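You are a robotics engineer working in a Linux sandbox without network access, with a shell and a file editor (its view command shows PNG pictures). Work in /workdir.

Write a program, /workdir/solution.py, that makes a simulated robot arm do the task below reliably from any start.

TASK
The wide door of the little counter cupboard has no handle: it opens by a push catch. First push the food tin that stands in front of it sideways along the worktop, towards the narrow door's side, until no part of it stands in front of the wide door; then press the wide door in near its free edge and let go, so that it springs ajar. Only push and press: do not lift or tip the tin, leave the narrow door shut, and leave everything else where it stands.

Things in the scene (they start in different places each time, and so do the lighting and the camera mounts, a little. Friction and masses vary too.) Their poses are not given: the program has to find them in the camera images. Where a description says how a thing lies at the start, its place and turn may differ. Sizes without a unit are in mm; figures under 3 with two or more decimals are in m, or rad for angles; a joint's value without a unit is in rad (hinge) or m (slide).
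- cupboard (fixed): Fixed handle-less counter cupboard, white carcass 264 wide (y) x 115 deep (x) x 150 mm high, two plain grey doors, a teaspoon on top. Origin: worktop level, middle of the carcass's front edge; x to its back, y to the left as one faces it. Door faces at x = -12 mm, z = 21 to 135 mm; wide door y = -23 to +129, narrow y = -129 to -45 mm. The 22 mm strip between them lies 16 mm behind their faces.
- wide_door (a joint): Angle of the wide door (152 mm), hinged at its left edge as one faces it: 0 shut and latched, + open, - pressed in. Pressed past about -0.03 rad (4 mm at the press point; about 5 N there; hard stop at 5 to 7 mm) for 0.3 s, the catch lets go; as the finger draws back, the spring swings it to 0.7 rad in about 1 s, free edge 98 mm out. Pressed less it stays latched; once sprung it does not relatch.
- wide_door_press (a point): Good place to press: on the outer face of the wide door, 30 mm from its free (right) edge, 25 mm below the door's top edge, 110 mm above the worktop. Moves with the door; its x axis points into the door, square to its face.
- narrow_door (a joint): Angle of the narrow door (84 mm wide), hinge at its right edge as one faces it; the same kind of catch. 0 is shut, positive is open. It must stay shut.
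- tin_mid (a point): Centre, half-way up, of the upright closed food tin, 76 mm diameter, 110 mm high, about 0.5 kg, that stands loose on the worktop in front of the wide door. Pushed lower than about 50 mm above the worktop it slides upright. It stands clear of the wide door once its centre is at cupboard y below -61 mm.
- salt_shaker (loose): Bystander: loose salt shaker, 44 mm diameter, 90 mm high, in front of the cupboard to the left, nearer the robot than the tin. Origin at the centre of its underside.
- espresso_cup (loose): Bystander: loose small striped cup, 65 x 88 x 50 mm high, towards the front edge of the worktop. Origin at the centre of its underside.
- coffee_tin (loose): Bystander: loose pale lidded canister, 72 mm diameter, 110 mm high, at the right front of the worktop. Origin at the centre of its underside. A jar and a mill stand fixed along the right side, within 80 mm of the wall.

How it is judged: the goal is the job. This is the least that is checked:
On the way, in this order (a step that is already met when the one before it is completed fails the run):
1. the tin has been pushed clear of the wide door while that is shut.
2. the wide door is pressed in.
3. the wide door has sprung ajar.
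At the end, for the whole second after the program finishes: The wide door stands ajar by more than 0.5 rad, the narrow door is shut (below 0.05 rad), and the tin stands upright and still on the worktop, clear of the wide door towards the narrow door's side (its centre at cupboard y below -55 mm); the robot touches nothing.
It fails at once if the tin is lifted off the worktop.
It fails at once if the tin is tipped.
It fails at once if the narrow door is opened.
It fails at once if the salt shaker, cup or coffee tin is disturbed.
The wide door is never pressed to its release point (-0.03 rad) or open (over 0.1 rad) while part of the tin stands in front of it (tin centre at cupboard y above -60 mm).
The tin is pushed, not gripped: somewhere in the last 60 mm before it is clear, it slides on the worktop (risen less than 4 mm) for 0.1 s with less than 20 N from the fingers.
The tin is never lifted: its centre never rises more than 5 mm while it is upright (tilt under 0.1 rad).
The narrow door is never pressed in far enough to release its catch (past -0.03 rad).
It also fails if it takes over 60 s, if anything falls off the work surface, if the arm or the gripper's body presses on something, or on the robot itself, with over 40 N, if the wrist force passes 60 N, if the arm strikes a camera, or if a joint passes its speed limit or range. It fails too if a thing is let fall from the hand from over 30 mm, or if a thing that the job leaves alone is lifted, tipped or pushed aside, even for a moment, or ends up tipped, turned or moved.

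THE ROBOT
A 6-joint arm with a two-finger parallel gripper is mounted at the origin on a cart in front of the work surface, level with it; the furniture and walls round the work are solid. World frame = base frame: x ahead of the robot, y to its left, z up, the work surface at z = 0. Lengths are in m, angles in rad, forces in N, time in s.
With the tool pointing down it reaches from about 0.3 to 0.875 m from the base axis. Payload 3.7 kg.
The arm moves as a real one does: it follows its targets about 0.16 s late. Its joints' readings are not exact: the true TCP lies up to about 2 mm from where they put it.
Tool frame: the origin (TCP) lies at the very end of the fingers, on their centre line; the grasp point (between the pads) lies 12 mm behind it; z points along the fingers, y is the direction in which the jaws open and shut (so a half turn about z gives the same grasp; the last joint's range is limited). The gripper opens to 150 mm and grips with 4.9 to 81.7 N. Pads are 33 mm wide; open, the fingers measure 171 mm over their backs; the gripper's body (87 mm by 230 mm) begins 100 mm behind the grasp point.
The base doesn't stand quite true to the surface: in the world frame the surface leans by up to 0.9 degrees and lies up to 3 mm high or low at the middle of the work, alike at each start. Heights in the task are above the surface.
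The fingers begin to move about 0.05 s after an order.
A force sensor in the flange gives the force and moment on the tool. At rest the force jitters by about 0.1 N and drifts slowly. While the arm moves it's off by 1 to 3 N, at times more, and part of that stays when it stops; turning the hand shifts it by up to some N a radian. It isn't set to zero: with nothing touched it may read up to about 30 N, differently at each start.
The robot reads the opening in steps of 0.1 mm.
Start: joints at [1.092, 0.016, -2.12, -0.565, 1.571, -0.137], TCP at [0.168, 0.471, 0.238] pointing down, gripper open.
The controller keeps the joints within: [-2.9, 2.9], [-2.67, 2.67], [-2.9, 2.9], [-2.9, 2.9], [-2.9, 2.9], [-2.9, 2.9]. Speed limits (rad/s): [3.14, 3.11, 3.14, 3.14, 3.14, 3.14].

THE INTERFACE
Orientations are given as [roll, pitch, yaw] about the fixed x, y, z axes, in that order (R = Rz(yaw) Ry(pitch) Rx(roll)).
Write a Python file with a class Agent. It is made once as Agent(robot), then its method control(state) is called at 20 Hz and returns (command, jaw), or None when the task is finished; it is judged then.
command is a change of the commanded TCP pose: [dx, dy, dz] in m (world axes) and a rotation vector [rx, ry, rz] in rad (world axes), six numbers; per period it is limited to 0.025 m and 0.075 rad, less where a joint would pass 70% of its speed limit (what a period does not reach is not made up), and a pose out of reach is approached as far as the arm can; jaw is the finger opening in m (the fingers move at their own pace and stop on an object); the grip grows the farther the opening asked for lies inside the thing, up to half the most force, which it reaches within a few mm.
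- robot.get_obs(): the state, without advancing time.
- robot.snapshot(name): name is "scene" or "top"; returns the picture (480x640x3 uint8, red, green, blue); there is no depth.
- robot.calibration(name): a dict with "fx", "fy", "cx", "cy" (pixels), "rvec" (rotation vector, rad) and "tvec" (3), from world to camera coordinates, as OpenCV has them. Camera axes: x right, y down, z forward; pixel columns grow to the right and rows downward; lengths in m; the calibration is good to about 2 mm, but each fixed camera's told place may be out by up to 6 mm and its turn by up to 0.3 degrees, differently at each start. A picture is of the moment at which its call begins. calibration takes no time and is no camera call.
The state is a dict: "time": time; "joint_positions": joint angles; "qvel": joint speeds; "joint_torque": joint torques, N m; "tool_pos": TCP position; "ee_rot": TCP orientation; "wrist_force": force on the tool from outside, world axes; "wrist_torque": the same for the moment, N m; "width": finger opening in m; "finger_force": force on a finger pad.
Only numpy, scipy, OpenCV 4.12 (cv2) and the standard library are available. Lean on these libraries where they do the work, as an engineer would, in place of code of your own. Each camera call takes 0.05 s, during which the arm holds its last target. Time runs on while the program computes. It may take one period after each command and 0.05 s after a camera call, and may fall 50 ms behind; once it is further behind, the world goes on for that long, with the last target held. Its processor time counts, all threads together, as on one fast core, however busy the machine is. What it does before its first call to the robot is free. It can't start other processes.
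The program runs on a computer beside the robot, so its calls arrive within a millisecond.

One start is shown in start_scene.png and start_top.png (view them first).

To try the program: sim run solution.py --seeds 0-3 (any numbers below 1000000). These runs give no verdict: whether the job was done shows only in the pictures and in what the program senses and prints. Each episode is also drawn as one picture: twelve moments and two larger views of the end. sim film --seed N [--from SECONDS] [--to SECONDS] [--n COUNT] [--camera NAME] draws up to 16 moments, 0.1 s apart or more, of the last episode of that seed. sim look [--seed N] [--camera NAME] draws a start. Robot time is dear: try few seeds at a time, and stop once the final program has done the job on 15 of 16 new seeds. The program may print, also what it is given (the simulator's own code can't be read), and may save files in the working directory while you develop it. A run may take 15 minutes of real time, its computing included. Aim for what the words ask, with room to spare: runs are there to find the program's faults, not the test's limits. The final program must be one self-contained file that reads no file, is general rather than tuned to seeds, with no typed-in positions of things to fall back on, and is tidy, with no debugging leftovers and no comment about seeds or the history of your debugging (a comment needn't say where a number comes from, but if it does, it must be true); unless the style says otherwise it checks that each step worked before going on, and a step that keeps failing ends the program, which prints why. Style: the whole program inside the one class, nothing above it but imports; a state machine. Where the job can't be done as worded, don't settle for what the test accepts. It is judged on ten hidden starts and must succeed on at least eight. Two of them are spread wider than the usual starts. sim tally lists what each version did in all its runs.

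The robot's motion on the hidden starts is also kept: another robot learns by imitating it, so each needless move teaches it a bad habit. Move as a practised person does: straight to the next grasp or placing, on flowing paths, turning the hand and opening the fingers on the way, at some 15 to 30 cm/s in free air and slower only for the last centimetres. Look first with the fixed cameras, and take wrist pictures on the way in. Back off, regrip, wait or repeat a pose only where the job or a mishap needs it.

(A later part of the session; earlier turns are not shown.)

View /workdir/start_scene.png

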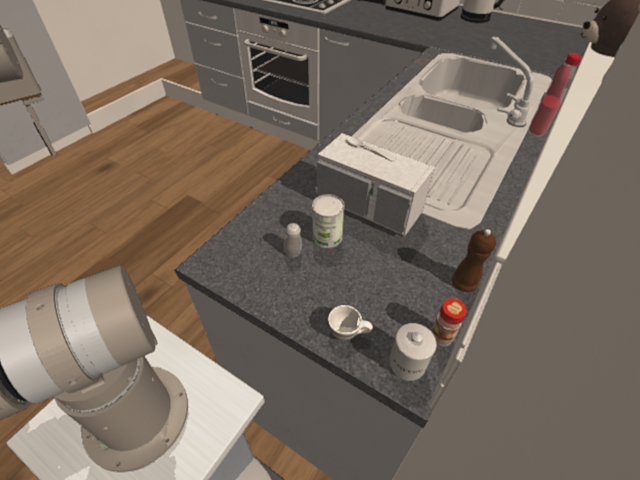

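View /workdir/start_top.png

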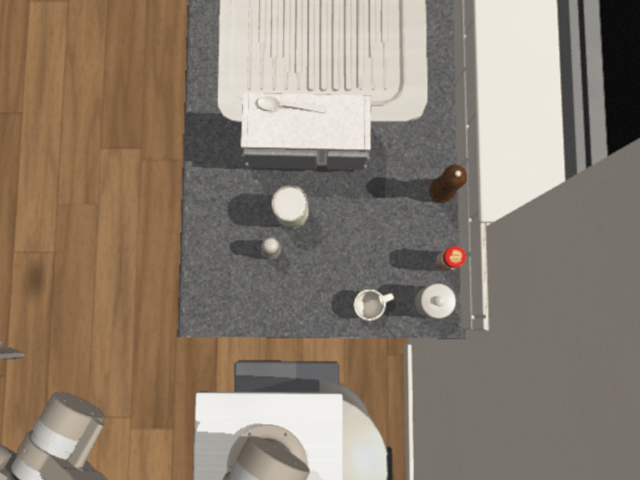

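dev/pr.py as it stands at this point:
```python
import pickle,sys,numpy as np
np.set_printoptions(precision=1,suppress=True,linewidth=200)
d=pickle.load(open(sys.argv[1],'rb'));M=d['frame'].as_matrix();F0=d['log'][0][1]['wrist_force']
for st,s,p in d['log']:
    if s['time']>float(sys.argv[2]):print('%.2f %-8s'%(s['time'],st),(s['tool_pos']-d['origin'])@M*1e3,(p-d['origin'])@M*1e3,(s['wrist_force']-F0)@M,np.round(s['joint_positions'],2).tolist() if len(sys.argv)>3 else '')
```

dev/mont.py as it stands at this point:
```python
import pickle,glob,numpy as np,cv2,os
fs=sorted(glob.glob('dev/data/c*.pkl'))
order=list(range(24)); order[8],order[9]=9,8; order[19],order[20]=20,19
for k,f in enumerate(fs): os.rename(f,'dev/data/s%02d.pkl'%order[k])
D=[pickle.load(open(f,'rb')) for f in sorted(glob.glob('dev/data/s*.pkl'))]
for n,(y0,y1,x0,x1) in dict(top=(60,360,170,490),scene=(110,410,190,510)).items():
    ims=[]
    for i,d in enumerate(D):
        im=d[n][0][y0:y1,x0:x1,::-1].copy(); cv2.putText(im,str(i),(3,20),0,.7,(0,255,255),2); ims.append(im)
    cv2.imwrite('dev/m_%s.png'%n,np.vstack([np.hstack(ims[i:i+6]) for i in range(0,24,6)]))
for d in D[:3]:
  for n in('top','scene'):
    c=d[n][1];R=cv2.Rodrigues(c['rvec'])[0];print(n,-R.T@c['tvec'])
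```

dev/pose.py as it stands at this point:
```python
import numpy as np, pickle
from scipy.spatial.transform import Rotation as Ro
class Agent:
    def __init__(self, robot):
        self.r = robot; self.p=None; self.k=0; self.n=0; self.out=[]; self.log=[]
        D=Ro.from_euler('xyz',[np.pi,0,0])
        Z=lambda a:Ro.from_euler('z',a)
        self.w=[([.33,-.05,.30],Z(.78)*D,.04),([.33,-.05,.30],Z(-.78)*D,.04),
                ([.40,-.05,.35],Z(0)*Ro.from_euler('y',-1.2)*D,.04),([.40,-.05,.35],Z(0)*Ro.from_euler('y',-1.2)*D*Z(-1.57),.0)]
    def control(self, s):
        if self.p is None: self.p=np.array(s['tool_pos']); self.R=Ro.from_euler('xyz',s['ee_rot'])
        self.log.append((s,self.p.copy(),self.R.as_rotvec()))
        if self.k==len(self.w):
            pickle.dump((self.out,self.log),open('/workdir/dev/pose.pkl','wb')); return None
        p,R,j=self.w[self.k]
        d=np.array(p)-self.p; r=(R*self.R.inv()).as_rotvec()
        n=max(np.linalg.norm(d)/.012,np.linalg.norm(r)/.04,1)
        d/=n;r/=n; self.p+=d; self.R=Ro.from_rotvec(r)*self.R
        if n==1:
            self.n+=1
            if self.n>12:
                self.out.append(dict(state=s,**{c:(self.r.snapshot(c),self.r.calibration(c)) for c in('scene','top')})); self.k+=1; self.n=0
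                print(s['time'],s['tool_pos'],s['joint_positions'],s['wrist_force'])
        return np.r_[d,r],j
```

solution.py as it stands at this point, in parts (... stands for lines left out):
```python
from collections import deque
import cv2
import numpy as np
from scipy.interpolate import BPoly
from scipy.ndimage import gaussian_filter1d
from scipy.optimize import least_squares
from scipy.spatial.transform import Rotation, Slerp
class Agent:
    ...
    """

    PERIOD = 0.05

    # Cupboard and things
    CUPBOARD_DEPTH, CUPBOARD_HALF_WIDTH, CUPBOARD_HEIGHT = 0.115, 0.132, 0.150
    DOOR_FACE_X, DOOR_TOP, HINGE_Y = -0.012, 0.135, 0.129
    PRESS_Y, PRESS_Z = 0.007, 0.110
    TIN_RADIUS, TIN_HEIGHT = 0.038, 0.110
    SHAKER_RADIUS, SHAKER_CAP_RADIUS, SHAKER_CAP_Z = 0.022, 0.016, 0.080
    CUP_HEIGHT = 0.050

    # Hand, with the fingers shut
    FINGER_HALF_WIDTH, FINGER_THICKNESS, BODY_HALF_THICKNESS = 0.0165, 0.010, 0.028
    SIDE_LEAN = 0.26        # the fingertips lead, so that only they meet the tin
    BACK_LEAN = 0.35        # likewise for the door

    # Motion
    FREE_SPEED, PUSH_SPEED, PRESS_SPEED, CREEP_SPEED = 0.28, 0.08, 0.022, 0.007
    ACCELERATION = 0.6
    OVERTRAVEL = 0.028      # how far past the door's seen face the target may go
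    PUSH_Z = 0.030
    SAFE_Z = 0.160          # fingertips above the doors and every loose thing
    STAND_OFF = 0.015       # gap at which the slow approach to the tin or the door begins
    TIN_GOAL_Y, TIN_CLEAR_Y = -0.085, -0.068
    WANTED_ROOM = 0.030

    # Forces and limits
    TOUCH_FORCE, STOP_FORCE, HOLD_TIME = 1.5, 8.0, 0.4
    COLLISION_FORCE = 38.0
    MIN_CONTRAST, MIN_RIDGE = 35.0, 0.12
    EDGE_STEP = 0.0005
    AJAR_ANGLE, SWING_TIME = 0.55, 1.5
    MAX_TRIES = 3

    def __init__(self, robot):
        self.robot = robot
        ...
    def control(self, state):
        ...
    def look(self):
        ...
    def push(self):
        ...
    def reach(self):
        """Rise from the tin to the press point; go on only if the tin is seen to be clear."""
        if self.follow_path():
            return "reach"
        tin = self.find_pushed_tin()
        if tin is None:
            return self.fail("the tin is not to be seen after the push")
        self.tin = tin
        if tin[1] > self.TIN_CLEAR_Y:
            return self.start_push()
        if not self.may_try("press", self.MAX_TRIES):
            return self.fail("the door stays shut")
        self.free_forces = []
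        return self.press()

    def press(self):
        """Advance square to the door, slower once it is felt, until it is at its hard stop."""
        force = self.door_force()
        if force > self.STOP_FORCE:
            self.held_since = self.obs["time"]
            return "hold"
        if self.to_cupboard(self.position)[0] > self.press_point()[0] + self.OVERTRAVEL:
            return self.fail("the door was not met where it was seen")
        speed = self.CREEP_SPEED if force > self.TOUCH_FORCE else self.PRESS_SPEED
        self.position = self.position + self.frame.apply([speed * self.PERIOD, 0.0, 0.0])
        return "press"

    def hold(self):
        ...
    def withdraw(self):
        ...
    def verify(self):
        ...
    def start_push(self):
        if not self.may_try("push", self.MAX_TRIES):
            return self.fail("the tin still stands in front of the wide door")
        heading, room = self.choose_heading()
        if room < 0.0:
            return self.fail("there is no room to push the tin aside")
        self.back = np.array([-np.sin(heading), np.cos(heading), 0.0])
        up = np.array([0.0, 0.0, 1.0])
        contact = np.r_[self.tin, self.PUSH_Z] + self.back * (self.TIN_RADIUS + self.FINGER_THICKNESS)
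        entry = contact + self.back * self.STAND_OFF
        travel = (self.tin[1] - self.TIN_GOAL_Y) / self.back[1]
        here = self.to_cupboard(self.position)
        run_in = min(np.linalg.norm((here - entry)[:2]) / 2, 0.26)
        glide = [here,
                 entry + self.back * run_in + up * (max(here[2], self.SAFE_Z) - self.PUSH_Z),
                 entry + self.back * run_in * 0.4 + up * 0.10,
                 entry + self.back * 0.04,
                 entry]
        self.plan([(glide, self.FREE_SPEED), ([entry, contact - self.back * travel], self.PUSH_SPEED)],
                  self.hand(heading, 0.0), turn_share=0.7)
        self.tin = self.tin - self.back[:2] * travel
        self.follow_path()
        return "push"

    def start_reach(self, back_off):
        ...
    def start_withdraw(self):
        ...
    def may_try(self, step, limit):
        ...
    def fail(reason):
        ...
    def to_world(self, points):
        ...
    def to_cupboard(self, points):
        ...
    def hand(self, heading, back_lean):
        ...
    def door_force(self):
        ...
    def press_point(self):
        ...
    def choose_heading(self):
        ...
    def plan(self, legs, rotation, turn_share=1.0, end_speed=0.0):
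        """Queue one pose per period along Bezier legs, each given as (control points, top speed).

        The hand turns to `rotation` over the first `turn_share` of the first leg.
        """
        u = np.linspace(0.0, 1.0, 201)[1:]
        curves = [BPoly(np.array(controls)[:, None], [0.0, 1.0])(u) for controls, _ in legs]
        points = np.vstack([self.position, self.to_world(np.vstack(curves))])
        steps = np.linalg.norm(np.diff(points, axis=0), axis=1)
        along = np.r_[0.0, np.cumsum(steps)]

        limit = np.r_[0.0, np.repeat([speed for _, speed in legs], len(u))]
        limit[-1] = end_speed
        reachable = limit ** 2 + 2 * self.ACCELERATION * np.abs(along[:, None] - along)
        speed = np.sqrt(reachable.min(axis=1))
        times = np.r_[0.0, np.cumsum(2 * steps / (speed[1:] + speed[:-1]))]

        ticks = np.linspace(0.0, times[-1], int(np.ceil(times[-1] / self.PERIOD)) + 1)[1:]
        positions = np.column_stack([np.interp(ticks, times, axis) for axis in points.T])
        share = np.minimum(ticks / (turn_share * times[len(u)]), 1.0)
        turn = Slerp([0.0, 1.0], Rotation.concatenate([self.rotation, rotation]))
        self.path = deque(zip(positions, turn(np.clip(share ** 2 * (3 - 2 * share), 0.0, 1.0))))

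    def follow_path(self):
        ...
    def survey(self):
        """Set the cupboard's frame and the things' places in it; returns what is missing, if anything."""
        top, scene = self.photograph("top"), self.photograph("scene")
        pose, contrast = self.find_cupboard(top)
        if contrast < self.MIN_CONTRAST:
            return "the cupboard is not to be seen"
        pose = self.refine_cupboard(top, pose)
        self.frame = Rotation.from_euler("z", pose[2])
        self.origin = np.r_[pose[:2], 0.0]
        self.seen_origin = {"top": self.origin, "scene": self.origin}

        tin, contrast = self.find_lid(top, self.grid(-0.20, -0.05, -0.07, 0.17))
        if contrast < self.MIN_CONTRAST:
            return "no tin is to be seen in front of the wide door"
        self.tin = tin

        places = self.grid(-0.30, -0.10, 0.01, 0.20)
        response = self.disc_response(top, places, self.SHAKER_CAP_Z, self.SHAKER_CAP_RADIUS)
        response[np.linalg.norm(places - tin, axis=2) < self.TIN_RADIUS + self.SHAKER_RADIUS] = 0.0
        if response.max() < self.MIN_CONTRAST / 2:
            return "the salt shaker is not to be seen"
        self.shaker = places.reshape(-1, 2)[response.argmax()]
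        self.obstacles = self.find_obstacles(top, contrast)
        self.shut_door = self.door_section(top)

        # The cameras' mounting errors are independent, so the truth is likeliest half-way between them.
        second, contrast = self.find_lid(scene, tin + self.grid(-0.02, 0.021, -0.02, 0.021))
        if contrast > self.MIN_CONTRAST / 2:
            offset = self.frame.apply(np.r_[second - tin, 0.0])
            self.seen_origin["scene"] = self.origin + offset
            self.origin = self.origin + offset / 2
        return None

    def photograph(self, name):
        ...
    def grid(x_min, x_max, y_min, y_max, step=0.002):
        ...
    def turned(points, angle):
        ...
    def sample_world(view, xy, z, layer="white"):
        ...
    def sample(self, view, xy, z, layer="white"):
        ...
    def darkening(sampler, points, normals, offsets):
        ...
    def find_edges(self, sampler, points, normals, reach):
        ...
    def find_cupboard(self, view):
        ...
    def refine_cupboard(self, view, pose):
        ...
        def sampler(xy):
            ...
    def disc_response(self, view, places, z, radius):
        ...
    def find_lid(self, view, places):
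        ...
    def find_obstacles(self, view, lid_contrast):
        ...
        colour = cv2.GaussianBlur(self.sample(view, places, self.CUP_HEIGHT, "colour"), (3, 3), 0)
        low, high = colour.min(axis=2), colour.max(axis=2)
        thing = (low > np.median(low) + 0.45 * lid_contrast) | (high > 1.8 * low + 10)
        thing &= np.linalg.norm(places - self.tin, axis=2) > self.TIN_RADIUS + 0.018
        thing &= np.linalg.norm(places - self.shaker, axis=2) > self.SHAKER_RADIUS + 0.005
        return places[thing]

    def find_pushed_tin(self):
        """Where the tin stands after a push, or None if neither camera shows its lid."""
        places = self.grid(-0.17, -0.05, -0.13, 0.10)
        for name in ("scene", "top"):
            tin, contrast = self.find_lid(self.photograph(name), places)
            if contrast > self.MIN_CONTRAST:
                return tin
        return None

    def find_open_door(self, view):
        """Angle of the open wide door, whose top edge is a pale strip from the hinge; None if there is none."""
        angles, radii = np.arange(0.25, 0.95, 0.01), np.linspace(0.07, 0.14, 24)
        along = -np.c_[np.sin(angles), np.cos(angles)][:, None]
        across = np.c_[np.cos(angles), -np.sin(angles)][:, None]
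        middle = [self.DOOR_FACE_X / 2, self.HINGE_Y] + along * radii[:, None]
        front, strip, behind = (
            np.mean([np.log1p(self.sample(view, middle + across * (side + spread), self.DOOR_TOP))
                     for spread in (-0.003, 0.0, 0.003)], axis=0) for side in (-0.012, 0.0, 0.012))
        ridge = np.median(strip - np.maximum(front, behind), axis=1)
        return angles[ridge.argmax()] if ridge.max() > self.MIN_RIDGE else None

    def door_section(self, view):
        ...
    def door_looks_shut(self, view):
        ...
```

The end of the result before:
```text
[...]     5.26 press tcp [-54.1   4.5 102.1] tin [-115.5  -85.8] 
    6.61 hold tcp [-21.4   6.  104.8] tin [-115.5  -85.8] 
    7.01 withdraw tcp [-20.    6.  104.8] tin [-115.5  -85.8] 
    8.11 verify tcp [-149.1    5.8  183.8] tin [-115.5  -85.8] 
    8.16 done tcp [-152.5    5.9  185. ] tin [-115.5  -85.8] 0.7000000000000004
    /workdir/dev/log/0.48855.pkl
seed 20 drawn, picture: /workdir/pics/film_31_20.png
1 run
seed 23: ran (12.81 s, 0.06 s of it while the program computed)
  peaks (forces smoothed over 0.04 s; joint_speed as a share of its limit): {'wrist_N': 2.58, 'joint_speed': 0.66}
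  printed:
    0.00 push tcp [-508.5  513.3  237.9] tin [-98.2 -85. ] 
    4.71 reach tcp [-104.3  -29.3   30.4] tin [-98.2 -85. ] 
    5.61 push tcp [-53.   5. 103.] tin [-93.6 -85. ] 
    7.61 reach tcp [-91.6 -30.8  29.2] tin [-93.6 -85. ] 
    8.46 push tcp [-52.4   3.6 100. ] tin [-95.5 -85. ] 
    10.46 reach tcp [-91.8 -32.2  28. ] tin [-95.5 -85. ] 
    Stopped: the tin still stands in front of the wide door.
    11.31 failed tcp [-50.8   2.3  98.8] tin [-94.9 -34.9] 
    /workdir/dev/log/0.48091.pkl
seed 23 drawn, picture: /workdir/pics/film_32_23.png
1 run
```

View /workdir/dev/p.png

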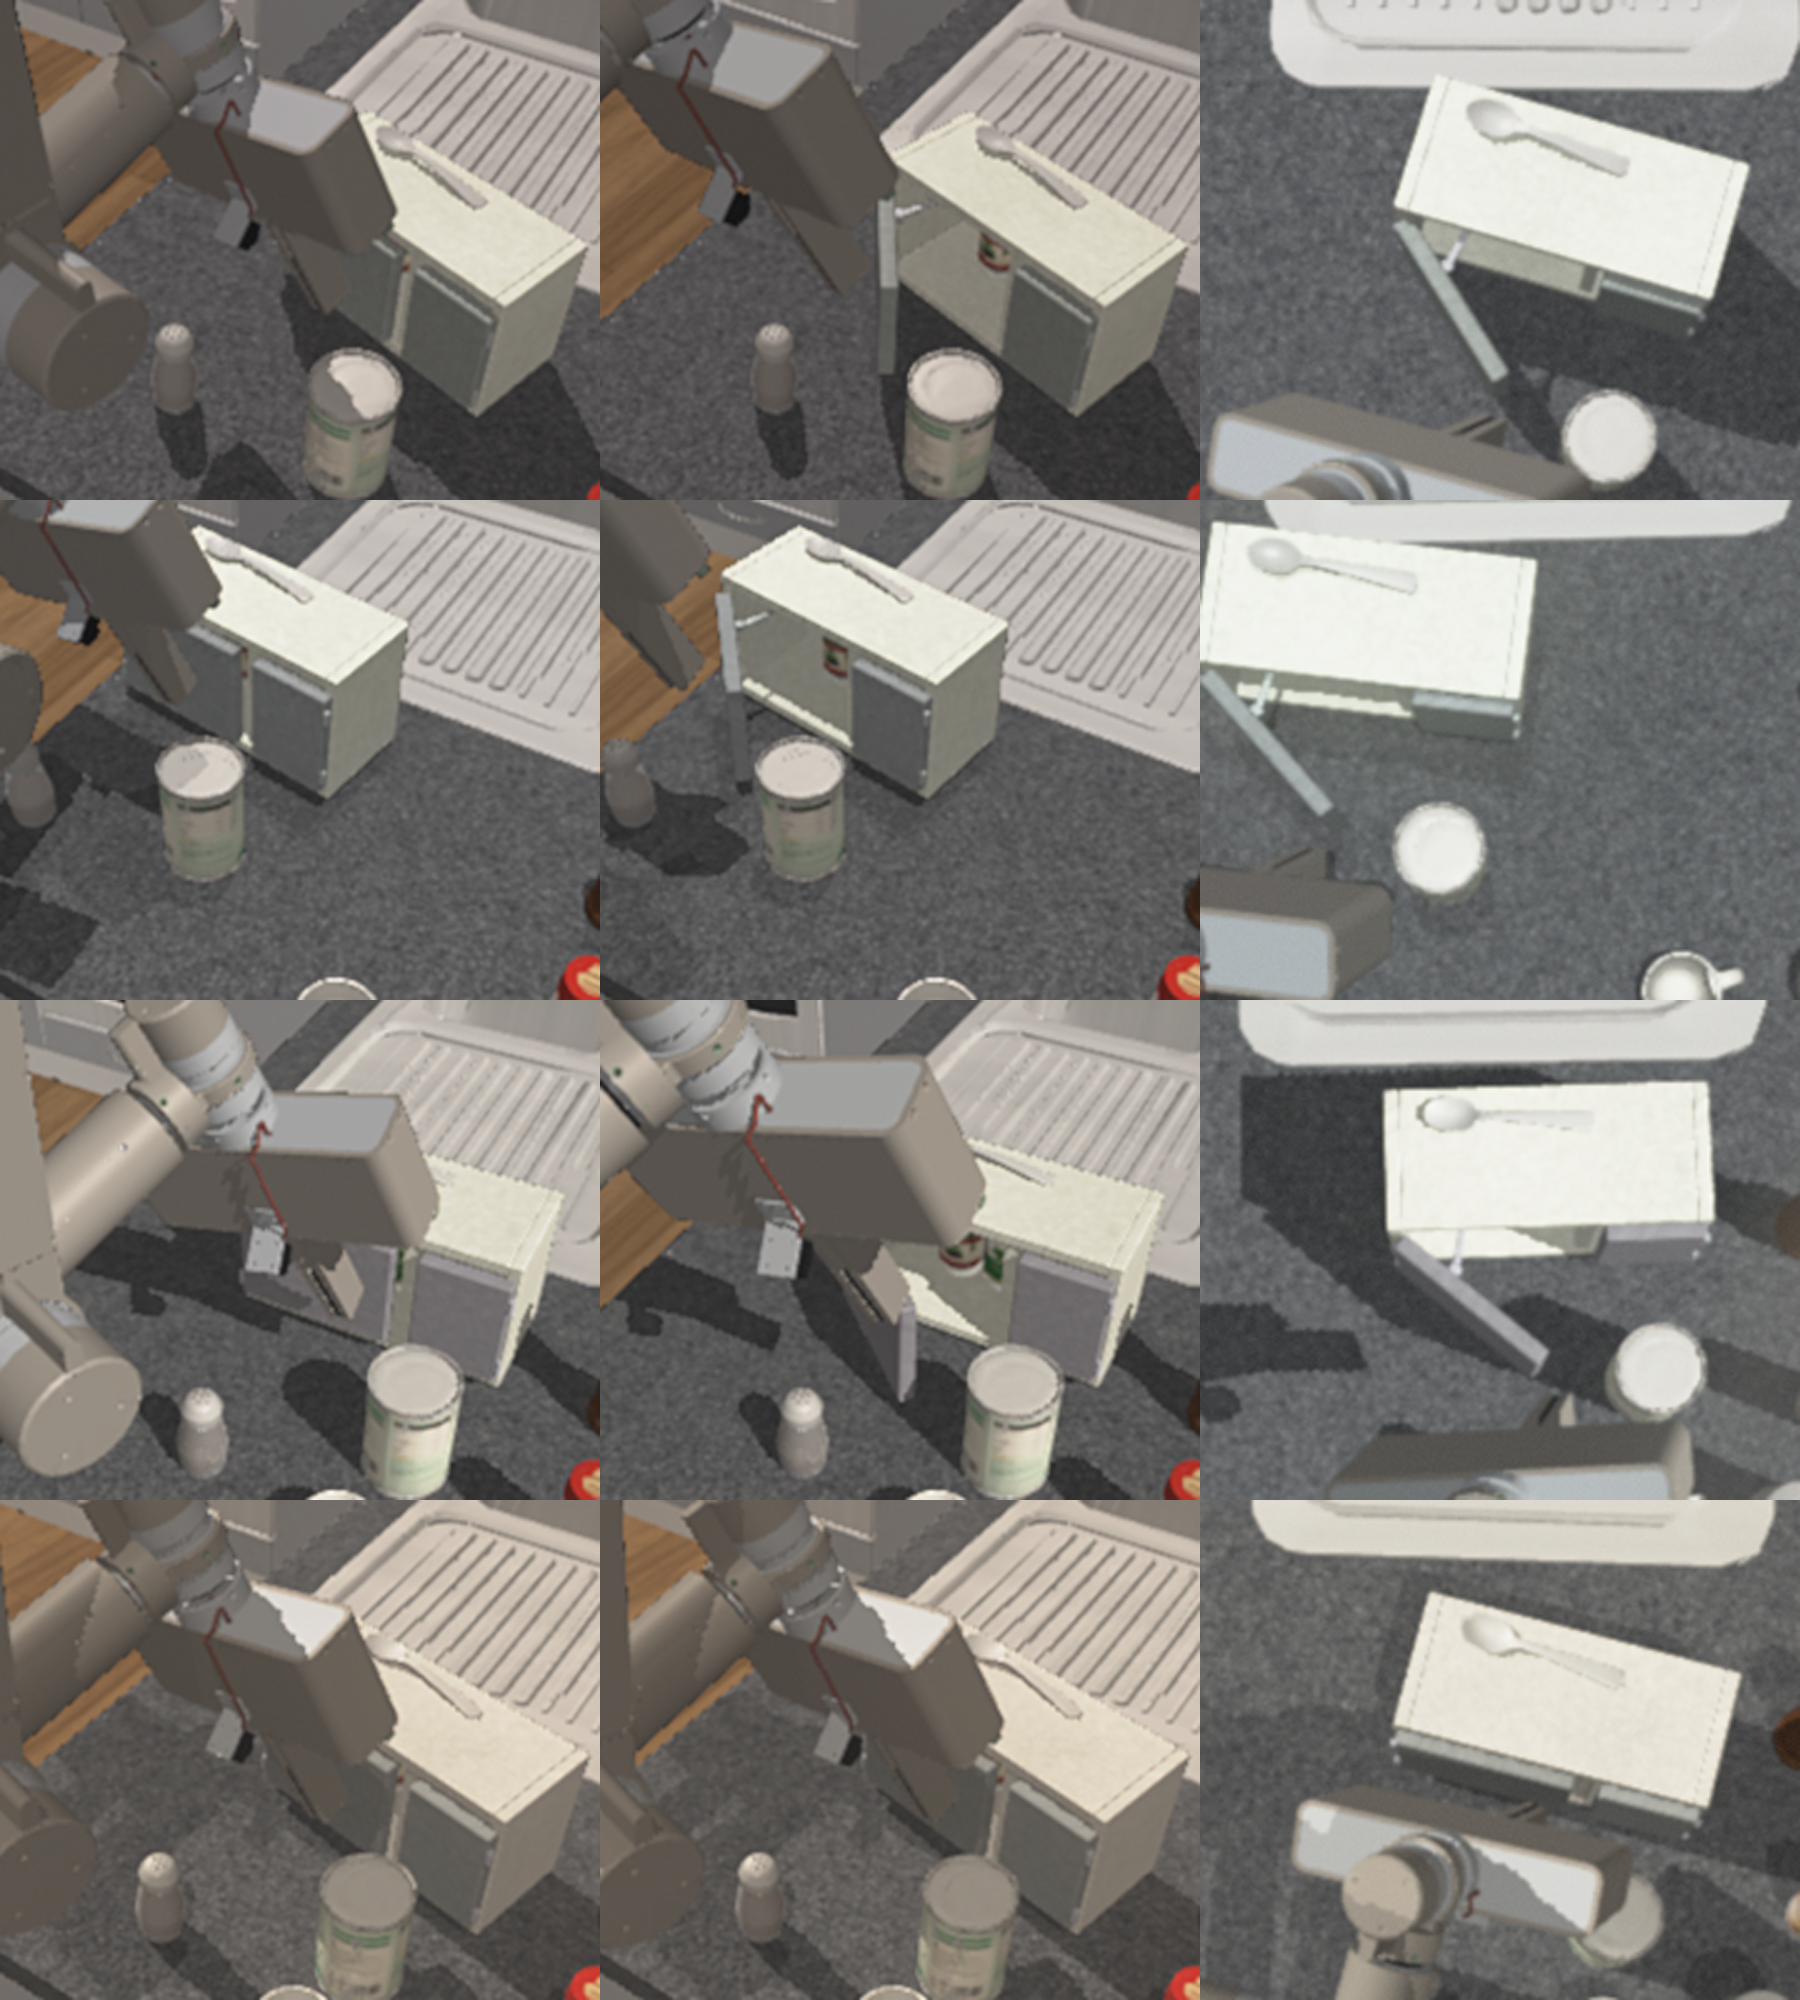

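```bash
cd /workdir; python3 - <<'E'
s=open('solution.py').read()
def rep(a,b,new):
    global s
    i=s.index(a);j=s.index(b,i) if b else len(s);s=s[:i]+new+s[j:]
rep('    def find_pushed_tin','    def find_open_door','''    def find_tin_outline(self, view, places):
        """The grid place where the tin's silhouette best fits a slanting view, and the fit (1 is perfect).

        Only brightness ratios across the outline count, so the arm's shadow on the tin does no harm.
        """
        places = places.reshape(-1, 2)
        camera = self.to_cupboard(-cv2.Rodrigues(np.asarray(view["rvec"], float))[0].T @ view["tvec"])
        sight = places.mean(axis=0) - camera[:2]
        arc, side = np.linspace(-1.4, 1.4, 12), np.linspace(0.01, self.TIN_HEIGHT - 0.01, 12)
        angles = np.arctan2(sight[1], sight[0]) + np.r_[arc, arc + np.pi, np.repeat([np.pi / 2, -np.pi / 2], 12)]
        heights = np.r_[np.repeat([self.TIN_HEIGHT, 0.0], 12), side, side]
        normals = np.c_[np.cos(angles), np.sin(angles)][:, None]
        inside, outside = (np.log1p(self.sample(view, places + normals * radius, heights, "colour").mean(axis=2))
                           for radius in (self.TIN_RADIUS - 0.005, self.TIN_RADIUS + 0.003))
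        fit = np.tanh((inside - outside) / 0.3).mean(axis=0)
        return places[fit.argmax()], fit.max()

''')
rep('        tin = self.find_pushed_tin()','        self.tin = tin\n        if tin[1]','''        lane = self.grid(self.tin[0] - 0.045, self.tin[0] + 0.046, self.TIN_GOAL_Y - 0.03, 0.08, 0.003)
        tin, fit = self.find_tin_outline(self.photograph("scene"), lane)
        if fit < self.MIN_OUTLINE_FIT:
            return "reach" if self.may_try("look", self.MAX_TRIES) else self.fail("the pushed tin is not to be seen")
''')
s=s.replace("MIN_CONTRAST, MIN_RIDGE = 35.0, 0.12","MIN_CONTRAST, MIN_OUTLINE_FIT, MIN_RIDGE = 35.0, 0.4, 0.12")
open('solution.py','w').write(s)
E
cat > dev/off2.py <<'E'
import sys,pickle,glob,time,numpy as np,cv2
sys.path.insert(0,'/workdir')
from solution import Agent
np.set_printoptions(precision=3,suppress=True,linewidth=200)
class Rb:
    def __init__(s,d):s.d=d
    def snapshot(s,n):return s.d[n][0]
    def calibration(s,n):return s.d[n][1]
def lane(a,x,y0=-.115,y1=.08): return a.grid(x-.045,x+.046,y0,y1,.003)
if len(sys.argv)>1:
  for k,f in enumerate(sorted(glob.glob('dev/data/s*.pkl'))):
    d=pickle.load(open(f,'rb'));a=Agent(Rb(d));a.survey();v=a.photograph('scene');t=time.process_time();p,f=a.find_tin_outline(v,lane(a,a.tin[0]));t=time.process_time()-t
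    print(k,((p-a.tin)*1e3).round(),round(f,2),'empty goal',round(a.find_tin_outline(v,lane(a,a.tin[0],-.115,-.066))[1],2),round(t,3))
for f in sorted(glob.glob('dev/log/*.pkl')):
    d=pickle.load(open(f,'rb'));r=Rb({n:(im,d['cal'][n]) for n,im in d['shots'][:2]});a=Agent(r);a.survey()
    r.d={'scene':(d['shots'][2][1],d['cal']['scene']),'top':(d['shots'][-1][1],d['cal']['top'])};v=a.photograph('scene');t=a.photograph('top')
    print(f,a.find_tin_outline(v,lane(a,a.tin[0])),'other',a.find_tin_outline(v,lane(a,a.tin[0],-.06))[1].round(2),'top lid',a.find_lid(t,a.grid(-.14,-.08,-.11,-.06)),a.find_open_door(t),np.corrcoef(a.door_section(t),a.shut_door)[0,1].round(2))
E
python3 dev/off2.py 1; python3 dev/pr.py dev/log/0.48855.pkl 5.2 | head -34;python3 dev/pr.py dev/log/0.47889.pkl 5.9 | head -22
```

```text
0 [0. 2.] 0.69 empty goal 0.19 0.023
1 [6. 1.] 0.77 empty goal 0.13 0.02
2 [3. 6.] 0.66 empty goal 0.18 0.016
3 [3. 1.] 0.62 empty goal 0.25 0.019
4 [3. 5.] 0.45 empty goal 0.13 0.017
5 [ 6. -1.] 0.34 empty goal 0.17 0.021
6 [3. 2.] 0.58 empty goal 0.1 0.017
7 [6. 0.] 0.35 empty goal 0.18 0.019
8 [3. 2.] 0.51 empty goal 0.21 0.022
9 [6. 0.] 0.58 empty goal 0.1 0.017
10 [3. 1.] 0.79 empty goal 0.08 0.021
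11 [3. 4.] 0.78 empty goal 0.21 0.018
12 [6. 2.] 0.39 empty goal 0.13 0.021
13 [3. 3.] 0.65 empty goal 0.15 0.019
14 [3. 1.] 0.67 empty goal 0.11 0.018
15 [3. 2.] 0.57 empty goal 0.15 0.02
16 [6. 3.] 0.54 empty goal 0.15 0.017
17 [3. 2.] 0.72 empty goal 0.2 0.022
18 [3. 5.] 0.67 empty goal 0.16 0.017
19 [0. 3.] 0.61 empty goal 0.14 0.02
20 [ 3. -3.] 0.93 empty goal 0.17 0.018
21 [3. 3.] 0.62 empty goal 0.18 0.022
22 [3. 2.] 0.54 empty goal 0.15 0.021
23 [3. 7.] 0.79 empty goal 0.1 0.02
dev/log/0.47889.pkl (array([-0.12 , -0.079]), np.float32(0.7820396)) other 0.47 top lid (array([-0.122, -0.081]), np.float32(105.97237)) 0.6900000000000004 -0.24
dev/log/0.48091.pkl (array([-0.096, -0.085]), np.float32(0.6723542)) other 0.3 top lid (array([-0.099, -0.087]), np.float32(26.039732)) None 1.0
dev/log/0.48392.pkl (array([-0.12 , -0.085]), np.float32(0.5895158)) other 0.27 top lid (array([-0.121, -0.087]), np.float32(111.73223)) 0.6900000000000004 -0.41
dev/log/0.48855.pkl (array([-0.112, -0.088]), np.float32(0.92554003)) other 0.33 top lid (array([-0.115, -0.086]), np.float32(99.08503)) 0.7000000000000004 0.41
dev/log/0.50170.pkl (array([-0.118, -0.085]), np.float32(0.7972531)) other 0.4 top lid (array([-0.123, -0.087]), np.float32(109.841354)) 0.7000000000000004 0.45
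5.21 reach    [-59.7   4.3  99.3] [-42.5   5.5 104.5] [ 3.3 -1.2  2.1] 
5.26 press    [-54.1   4.5 102.1] [-41.4   5.5 104.5] [ 3.5 -0.3  1.6] 
5.36 press    [-46.9   4.9 103.5] [-40.3   5.5 104.5] [ 3.5 -1.7  1.1] 
5.41 press    [-45.    5.2 103.5] [-39.2   5.5 104.5] [ 3.3 -1.5  0.6] 
5.46 press    [-43.6   5.4 103.7] [-38.1   5.5 104.5] [ 3.2 -1.   1.1] 
5.51 press    [-42.2   5.6 104.2] [-37.    5.5 104.5] [ 3.2 -1.4  0.4] 
5.56 press    [-40.6   5.6 105. ] [-35.9   5.5 104.5] [ 3.3 -0.8  1.3] 
5.61 press    [-39.3   5.7 105.2] [-34.8   5.5 104.5] [ 3.3 -0.7  1.1] 
5.66 press    [-38.1   5.9 105.1] [-33.7   5.5 104.5] [ 3.1 -0.8  0.9] 
5.71 press    [-37.    6.  104.9] [-32.6   5.5 104.5] [ 2.8 -0.5  0.4] 
5.76 press    [-35.8   6.1 104.8] [-31.5   5.5 104.5] [ 3.2 -0.8  0.8] 
5.81 press    [-34.8   6.2 104.7] [-30.4   5.5 104.5] [ 3.1 -0.9 -0.1] 
5.86 press    [-33.7   6.2 104.6] [-29.3   5.5 104.5] [ 3.2 -0.7  0.2] 
5.91 press    [-32.6   6.1 104.7] [-28.2   5.5 104.5] [ 3.5 -1.1  0.2] 
5.96 press    [-31.4   6.1 104.8] [-27.1   5.5 104.5] [ 3.1 -1.3  0.5] 
6.01 press    [-30.3   6.1 104.9] [-26.    5.5 104.5] [ 3.  -1.1  0.5] 
6.06 press    [-29.2   6.1 105. ] [-24.9   5.5 104.5] [ 3.5 -1.2  0. ] 
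6.11 press    [-28.1   6.1 105. ] [-23.8   5.5 104.5] [ 3.6 -0.2  0.3] 
6.16 press    [-27.1   6.  105. ] [-23.4   5.5 104.5] [-0.8  0.4  2.7] 
6.21 press    [-26.1   6.  105. ] [-23.1   5.5 104.5] [ 0.6 -0.6  2.4] 
6.26 press    [-25.2   6.1 105. ] [-22.7   5.5 104.5] [0.8 0.1 2.5] 
6.31 press    [-24.3   6.1 105. ] [-22.4   5.5 104.5] [ 0.9 -0.1  2. ] 
6.36 press    [-23.6   6.1 105. ] [-22.    5.5 104.5] [ 1.  -0.6  1.5] 
6.41 press    [-23.1   6.1 105. ] [-20.9   5.5 104.5] [ 2.  -0.2  1.1] 
6.46 press    [-22.7   6.1 105.1] [-19.8   5.5 104.5] [ 2.2 -0.7  0.8] 
6.51 press    [-22.2   6.1 105. ] [-18.7   5.5 104.5] [ 1.9 -0.6  0.9] 
6.56 press    [-21.7   6.1 104.9] [-18.4   5.5 104.5] [-2.8  0.2  3.1] 
6.61 hold     [-21.4   6.  104.8] [-18.4   5.5 104.5] [-12.9   3.5  10.1] 
6.66 hold     [-20.8   6.1 104.8] [-18.4   5.5 104.5] [-11.6   3.1   8.8] 
6.71 hold     [-20.3   6.  104.8] [-18.4   5.5 104.5] [-15.5   4.2  10.9] 
6.76 hold     [-20.1   6.  104.8] [-18.4   5.5 104.5] [-17.5   5.1  12.3] 
6.81 hold     [-20.1   6.1 104.7] [-18.4   5.5 104.5] [-18.1   5.   12.8] 
6.86 hold     [-20.1   6.  104.7] [-18.4   5.5 104.5] [-18.3   4.7  12.8] 
6.91 hold     [-20.    6.1 104.8] [-18.4   5.5 104.5] [-18.6   4.7  13.1] 
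5.95 press    [-34.6   5.9 105.7] [-30.4   5.5 104.5] [ 0.2  3.9 -0.3] 
6.00 press    [-33.5   6.  105.6] [-29.3   5.5 104.5] [ 0.6  4.1 -0.6] 
6.05 press    [-32.4   6.  105.5] [-28.2   5.5 104.5] [ 1.1  3.6 -0.3] 
6.10 press    [-31.4   6.  105.4] [-27.1   5.5 104.5] [ 0.7  4.  -0.7] 
6.15 press    [-30.3   6.  105.3] [-26.    5.5 104.5] [ 0.9  4.1 -0.8] 
6.20 press    [-29.2   6.  105.3] [-25.6   5.5 104.5] [-1.   4.3  0.1] 
6.25 press    [-28.3   6.  105.2] [-25.3   5.5 104.5] [-2.2  4.1  1.9] 
6.30 press    [-27.3   6.  105.2] [-24.9   5.5 104.5] [-2.6  4.1  1.4] 
6.35 press    [-26.5   6.  105.2] [-24.6   5.5 104.5] [-1.7  3.5  0.9] 
6.40 press    [-25.8   6.  105.2] [-24.2   5.5 104.5] [-1.   3.7  1.2] 
6.45 press    [-25.3   6.1 105.2] [-23.1   5.5 104.5] [-0.5  3.6  0.9] 
6.50 press    [-24.9   6.1 105.2] [-22.8   5.5 104.5] [-0.5  3.9  0.4] 
6.55 press    [-24.4   6.1 105.2] [-21.7   5.5 104.5] [0.1 3.7 0.3] 
6.60 press    [-23.8   6.1 105.2] [-21.3   5.5 104.5] [-2.1  3.8  1. ] 
6.65 hold     [-23.4   6.1 105.1] [-21.3   5.5 104.5] [-9.7  3.8  5.3] 
6.70 hold     [-23.2   6.1 105. ] [-21.3   5.5 104.5] [-14.9   3.6   9.4] 
6.75 hold     [-22.8   6.1 105. ] [-21.3   5.5 104.5] [-13.9   3.2   8.4] 
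6.80 hold     [-22.6   6.1 105. ] [-21.3   5.5 104.5] [-16.5   3.4   9.5] 
6.85 hold     [-22.5   6.2 105. ] [-21.3   5.5 104.5] [-18.1   3.   10.7] 
6.90 hold     [-22.5   6.2 105. ] [-21.3   5.5 104.5] [-18.    2.8  10.9] 
6.95 hold     [-22.4   6.1 105. ] [-21.3   5.5 104.5] [-18.2   3.1  11. ] 
7.00 hold     [-22.4   6.2 105. ] [-21.3   5.5 104.5] [-18.2   3.   11.1]
```

```bash
cd /workdir; python3 - <<'E'
s=open('solution.py').read()
def R(a,b):
    global s
    assert a in s,a
    s=s.replace(a,b)
R('''        arc, side = np.linspace(-1.4, 1.4, 12), np.linspace(0.01, self.TIN_HEIGHT - 0.01, 12)
        angles = np.arctan2(sight[1], sight[0]) + np.r_[arc, arc + np.pi, np.repeat([np.pi / 2, -np.pi / 2], 12)]
        heights = np.r_[np.repeat([self.TIN_HEIGHT, 0.0], 12), side, side]
''','''        n, top = 10, self.TIN_HEIGHT
        arc, side = np.linspace(-1.4, 1.4, n), np.linspace(0.1 * top, 0.9 * top, n)
        # The lid's far and near edges, the foot's near edge, and the two sides.
        angles = np.r_[arc, arc + np.pi, arc + np.pi, np.repeat([np.pi / 2, -np.pi / 2], n)]
        angles += np.arctan2(sight[1], sight[0])
        heights = np.r_[np.repeat([top, top, 0.0], n), side, side]
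''')
R("35.0, 0.4, 0.12","35.0, 0.33, 0.12")
R('''        if self.to_cupboard(self.position)[0] > self.press_point()[0] + self.OVERTRAVEL:
            return self.fail("the door was not met where it was seen")
        speed = self.CREEP_SPEED if force > self.TOUCH_FORCE else self.PRESS_SPEED
''','''        depth = self.to_cupboard(self.position)[0] - self.press_point()[0]
        if depth > self.OVERTRAVEL:
            return self.fail("the door was not met where it was seen")
        if force > self.TOUCH_FORCE:
            self.creep_until = depth + self.DOOR_TRAVEL
        speed = self.CREEP_SPEED if depth < self.creep_until else self.PRESS_SPEED
''')
R("        self.free_forces = []\n","        self.free_forces, self.creep_until = [], -np.inf\n")
R("    PRESS_Y, PRESS_Z = 0.007, 0.110\n","    PRESS_Y, PRESS_Z, DOOR_TRAVEL = 0.007, 0.110, 0.005\n")
R("    ACCELERATION = 0.6\n","    ACCELERATION, TURNING_ACCELERATION = 0.6, 1.2\n")
R('''        limit[-1] = end_speed
''','''        directions = np.diff(points, axis=0) / steps[:, None]
        curvature = np.linalg.norm(np.diff(directions, axis=0), axis=1) / steps[1:]
        limit[1:-1] = np.minimum(limit[1:-1], np.sqrt(self.TURNING_ACCELERATION / (curvature + 1e-6)))
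        limit[-1] = end_speed
''')
R('''        glide = [here,
                 entry + self.back * run_in + up * (max(here[2], self.SAFE_Z) - self.PUSH_Z),
                 entry + self.back * run_in * 0.4 + up * 0.10,
                 entry + self.back * 0.04,
                 entry]
''','''        glide = [here] if here[2] >= self.SAFE_Z else [here] + 2 * [np.r_[here[:2], self.SAFE_Z]]
        glide += [entry + self.back * run_in + up * (max(here[2], self.SAFE_Z) - self.PUSH_Z),
                  entry + self.back * run_in * 0.4 + up * 0.10,
                  entry + self.back * 0.04,
                  entry]
''')
R("SAFE_Z = 0.160 ","SAFE_Z = 0.180 ")
open('solution.py','w').write(s)
E
python3 dev/off2.py 1; python3 dev/off.py | cut -c1-14,110-
cat > dev/kin.py <<'E'
# offline joint ranges, speeds and link heights for wide cupboard poses
import sys,numpy as np,itertools
sys.path.insert(0,'/workdir')
from solution import Agent
from scipy.spatial.transform import Rotation as Ro
from scipy.optimize import least_squares
np.set_printoptions(precision=2,suppress=True,linewidth=200)
def fk(q):
    R=Ro.from_euler('z',q[0]);p=R.apply([0,.0682,.2746]);o=[]
    for a,l in((q[1],.4156),(-q[2],.3268),(q[3],.2126)):
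        R=R*Ro.from_euler('y',a);p=p+R.apply([0,0,l]);o.append(p)
    R=R*Ro.from_euler('z',S[0]*(q[4]-np.pi/2))*Ro.from_euler('z',-q[5]*0)*Ro.from_euler('y',np.pi/2)*Ro.from_euler('z',S[1]*q[5]+S[2])
    return p+R.apply([0,0,.2768]),R,o
import pickle
o,l=pickle.load(open('dev/pose.pkl','rb'));best=[]
for S in itertools.product([1,-1],[1,-1],[0,np.pi/2,np.pi,-np.pi/2]):
    best.append((sum((fk(s['joint_positions'])[1].inv()*Ro.from_euler('xyz',s['ee_rot'])).magnitude() for s,_,_ in l[::20]),S))
print(min(best));S=min(best)[1]
for x,y,yaw in itertools.product([.51,.67],[-.2,.06],[-.42,.42]):
    a=Agent(None);a.frame=Ro.from_euler('z',yaw);a.origin=np.array([x,y,0]);a.tin=np.array([-.12,.03]);a.shaker=np.array([-.19,.07]);a.obstacles=np.zeros((0,2))
    s=l[0][0];a.position=s['tool_pos'];a.rotation=Ro.from_euler('xyz',s['ee_rot']);q=s['joint_positions'];P=[]
    def go():
        P.append((a.position,a.rotation))
        while a.follow_path():P.append((a.position,a.rotation))
    a.start_push();go();a.start_reach(a.back*.04);go();n=len(P);a.position=a.to_world(a.press_point()+[.006,0,0]);a.start_withdraw();go()
    Q=[];Z=[]
    for p,R in P:
        def f(q):pp,RR,_=fk(q);return np.r_[pp-p,(RR*R.inv()).as_rotvec()*.3]
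        q=least_squares(f,q,method='lm').x;Q.append(q);Z.append(fk(q)[2][1])
    Q=np.array(Q);Z=np.array(Z);v=abs(np.diff(Q,axis=0));v[n-1]=0
    print(x,y,yaw,'min',Q.min(0),'max',Q.max(0),'v',(v.max()/.05/3.14).round(2),'j4 low',Z[Z[:,2].argmin()],'end q3',Q[-1,2].round(2),'press q3',Q[n-1,2].round(2))
E
python3 dev/kin.py
```

```text
0 [0. 2.] 0.73 empty goal 0.17 0.025
1 [3. 1.] 0.81 empty goal 0.1 0.021
2 [3. 6.] 0.72 empty goal 0.19 0.02
3 [3. 1.] 0.69 empty goal 0.16 0.02
4 [3. 5.] 0.55 empty goal 0.14 0.018
5 [ 3. -1.] 0.45 empty goal 0.18 0.021
6 [ 3. -1.] 0.65 empty goal 0.1 0.02
7 [6. 0.] 0.46 empty goal 0.15 0.02
8 [3. 2.] 0.62 empty goal 0.18 0.02
9 [6. 0.] 0.64 empty goal 0.15 0.021
10 [3. 1.] 0.8 empty goal 0.09 0.02
11 [3. 4.] 0.82 empty goal 0.21 0.021
12 [6. 2.] 0.51 empty goal 0.14 0.021
13 [3. 3.] 0.72 empty goal 0.14 0.022
14 [3. 1.] 0.72 empty goal 0.16 0.019
15 [3. 5.] 0.64 empty goal 0.15 0.021
16 [6. 3.] 0.63 empty goal 0.12 0.022
17 [3. 2.] 0.78 empty goal 0.16 0.022
18 [3. 5.] 0.72 empty goal 0.19 0.019
19 [0. 3.] 0.69 empty goal 0.12 0.021
20 [ 3. -0.] 0.91 empty goal 0.14 0.02
21 [3. 3.] 0.69 empty goal 0.15 0.02
22 [3. 2.] 0.63 empty goal 0.15 0.02
23 [0. 4.] 0.82 empty goal 0.11 0.017
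dev/log/0.47889.pkl (array([-0.12 , -0.079]), np.float32(0.82786703)) other 0.4 top lid (array([-0.122, -0.081]), np.float32(105.97237)) 0.6900000000000004 -0.24
dev/log/0.48091.pkl (array([-0.096, -0.085]), np.float32(0.69954103)) other 0.23 top lid (array([-0.099, -0.087]), np.float32(26.039732)) None 1.0
dev/log/0.48392.pkl (array([-0.12 , -0.085]), np.float32(0.67536926)) other 0.22 top lid (array([-0.121, -0.087]), np.float32(111.73223)) 0.6900000000000004 -0.41
dev/log/0.48855.pkl (array([-0.112, -0.088]), np.float32(0.8904013)) other 0.27 top lid (array([-0.115, -0.086]), np.float32(99.08503)) 0.7000000000000004 0.41
dev/log/0.50170.pkl (array([-0.121, -0.085]), np.float32(0.77915627)) other 0.39 top lid (array([-0.123, -0.087]), np.float32(109.841354)) 0.7000000000000004 0.45
0 push 0.07 [ 0.005 -0.001] T 4.6 sh 0.09 rot 0.058
1 push 0.06 [ 0.005 -0.009] T 4.1 sh 0.072 rot 0.041
2 push 0.06 [ [-0.011  0.002] T 4.4 sh 0.09 rot 0.059
3 push 0.06 [ .004  0.003] T 4.1 sh 0.07 rot 0.05
4 push 0.06 [ 0. -0.] T 4.1 sh 0.077 rot 0.062
5 push 0.05 [ 0.    -0.001] T 4.2 sh 0.079 rot 0.054
6 push 0.05 [ 002 0.005] T 4.6 sh 0.088 rot 0.049
7 push 0.06 [ 007 -0.002] T 4.4 sh 0.075 rot 0.059
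8 push 0.06 [ [0.005 0.002] T 4.1 sh 0.092 rot 0.044
9 push 0.06 [ 0.011  0.001] T 4.4 sh 0.095 rot 0.046
10 push 0.06 [[0.002 0.002] T 4.2 sh 0.083 rot 0.054
11 push 0.06 [ff [ 0.    -0.001] T 4.6 sh 0.066 rot 0.06
12 push 0.06 [-0.002 -0.008] T 4.1 sh 0.069 rot 0.057
13 push 0.06 [008 -0.002] T 4.3 sh 0.072 rot 0.062
14 push 0.05 [-0.001 -0.003] T 4.1 sh 0.092 rot 0.043
15 push 0.06 [-0.001 -0.008] T 3.9 sh 0.082 rot 0.063
16 push 0.05 [ [0.001 0.005] T 3.9 sh 0.087 rot 0.053
17 push 0.05 [[0.008 0.   ] T 4.3 sh 0.068 rot 0.051
18 push 0.06 [0.001 -0.008] T 4.2 sh 0.088 rot 0.06
19 push 0.06 [ [-0.012 -0.008] T 4.5 sh 0.076 rot 0.058
20 push 0.06 [ [0.001 0.004] T 4.1 sh 0.081 rot 0.046
21 push 0.06 [ [ 0.001 -0.003] T 4.8 sh 0.075 rot 0.057
22 push 0.06 [ [-0.009 -0.   ] T 4.4 sh 0.089 rot 0.051
23 push 0.06 [-0.004  0.004] T 4.4 sh 0.078 rot 0.055
(4.510286336649324e-15, (1, 1, 3.141592653589793))
0.51 -0.2 -0.42 min [-0.44 -0.03 -2.87 -2.02  1.29 -0.14] max [ 1.09  0.63 -2.11 -0.43  1.57  0.68] v 0.36 j4 low [ 0.24 -0.02  0.28] end q3 -2.87 press q3 -2.6
0.51 -0.2 0.42 min [-0.97 -0.53 -3.06 -2.62  1.33 -1.39] max [ 1.09  1.04 -2.13 -0.48  1.87 -0.05] v 1.22 j4 low [ 0.21 -0.08  0.25] end q3 -2.76 press q3 -2.65
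0.51 0.06 -0.42 min [ 0.17 -0.08 -2.58 -1.51  1.14 -0.14] max [ 1.09  0.5  -1.85 -0.35  1.57  0.98] v 0.38 j4 low [0.2  0.12 0.32] end q3 -2.57 press q3 -2.52
0.51 0.06 0.42 min [-0.19 -0.13 -3.14 -2.68  1.31 -0.66] max [ 1.09  0.86 -2.12 -0.55  1.57  0.21] v 0.62 j4 low [0.16 0.06 0.26] end q3 -3.14 press q3 -2.77
0.67 -0.2 -0.42 min [-0.32  0.01 -2.42 -1.55  1.26 -0.14] max [ 1.09  0.7  -1.76 -0.39  1.57  0.66] v 0.24 j4 low [ 0.4  -0.03  0.29] end q3 -2.42 press q3 -2.11
0.67 -0.2 0.42 min [-0.68 -0.22 -2.55 -1.75  1.33 -1.1 ] max [ 1.09  0.78 -2.1  -0.55  1.77 -0.14] v 0.27 j4 low [ 0.35 -0.11  0.25] end q3 -2.4 press q3 -2.19
0.67 0.06 -0.42 min [ 0.12  0.02 -2.24 -1.25  1.15 -0.14] max [ 1.09  0.71 -1.39 -0.2   1.57  0.93] v 0.3 j4 low [0.36 0.13 0.32] end q3 -2.24 press q3 -2.05
0.67 0.06 0.42 min [-0.12  0.01 -2.59 -1.86  1.31 -0.59] max [ 1.09  0.72 -2.12 -0.55  1.57  0.1 ] v 0.27 j4 low [0.32 0.06 0.27] end q3 -2.59 press q3 -2.28
```

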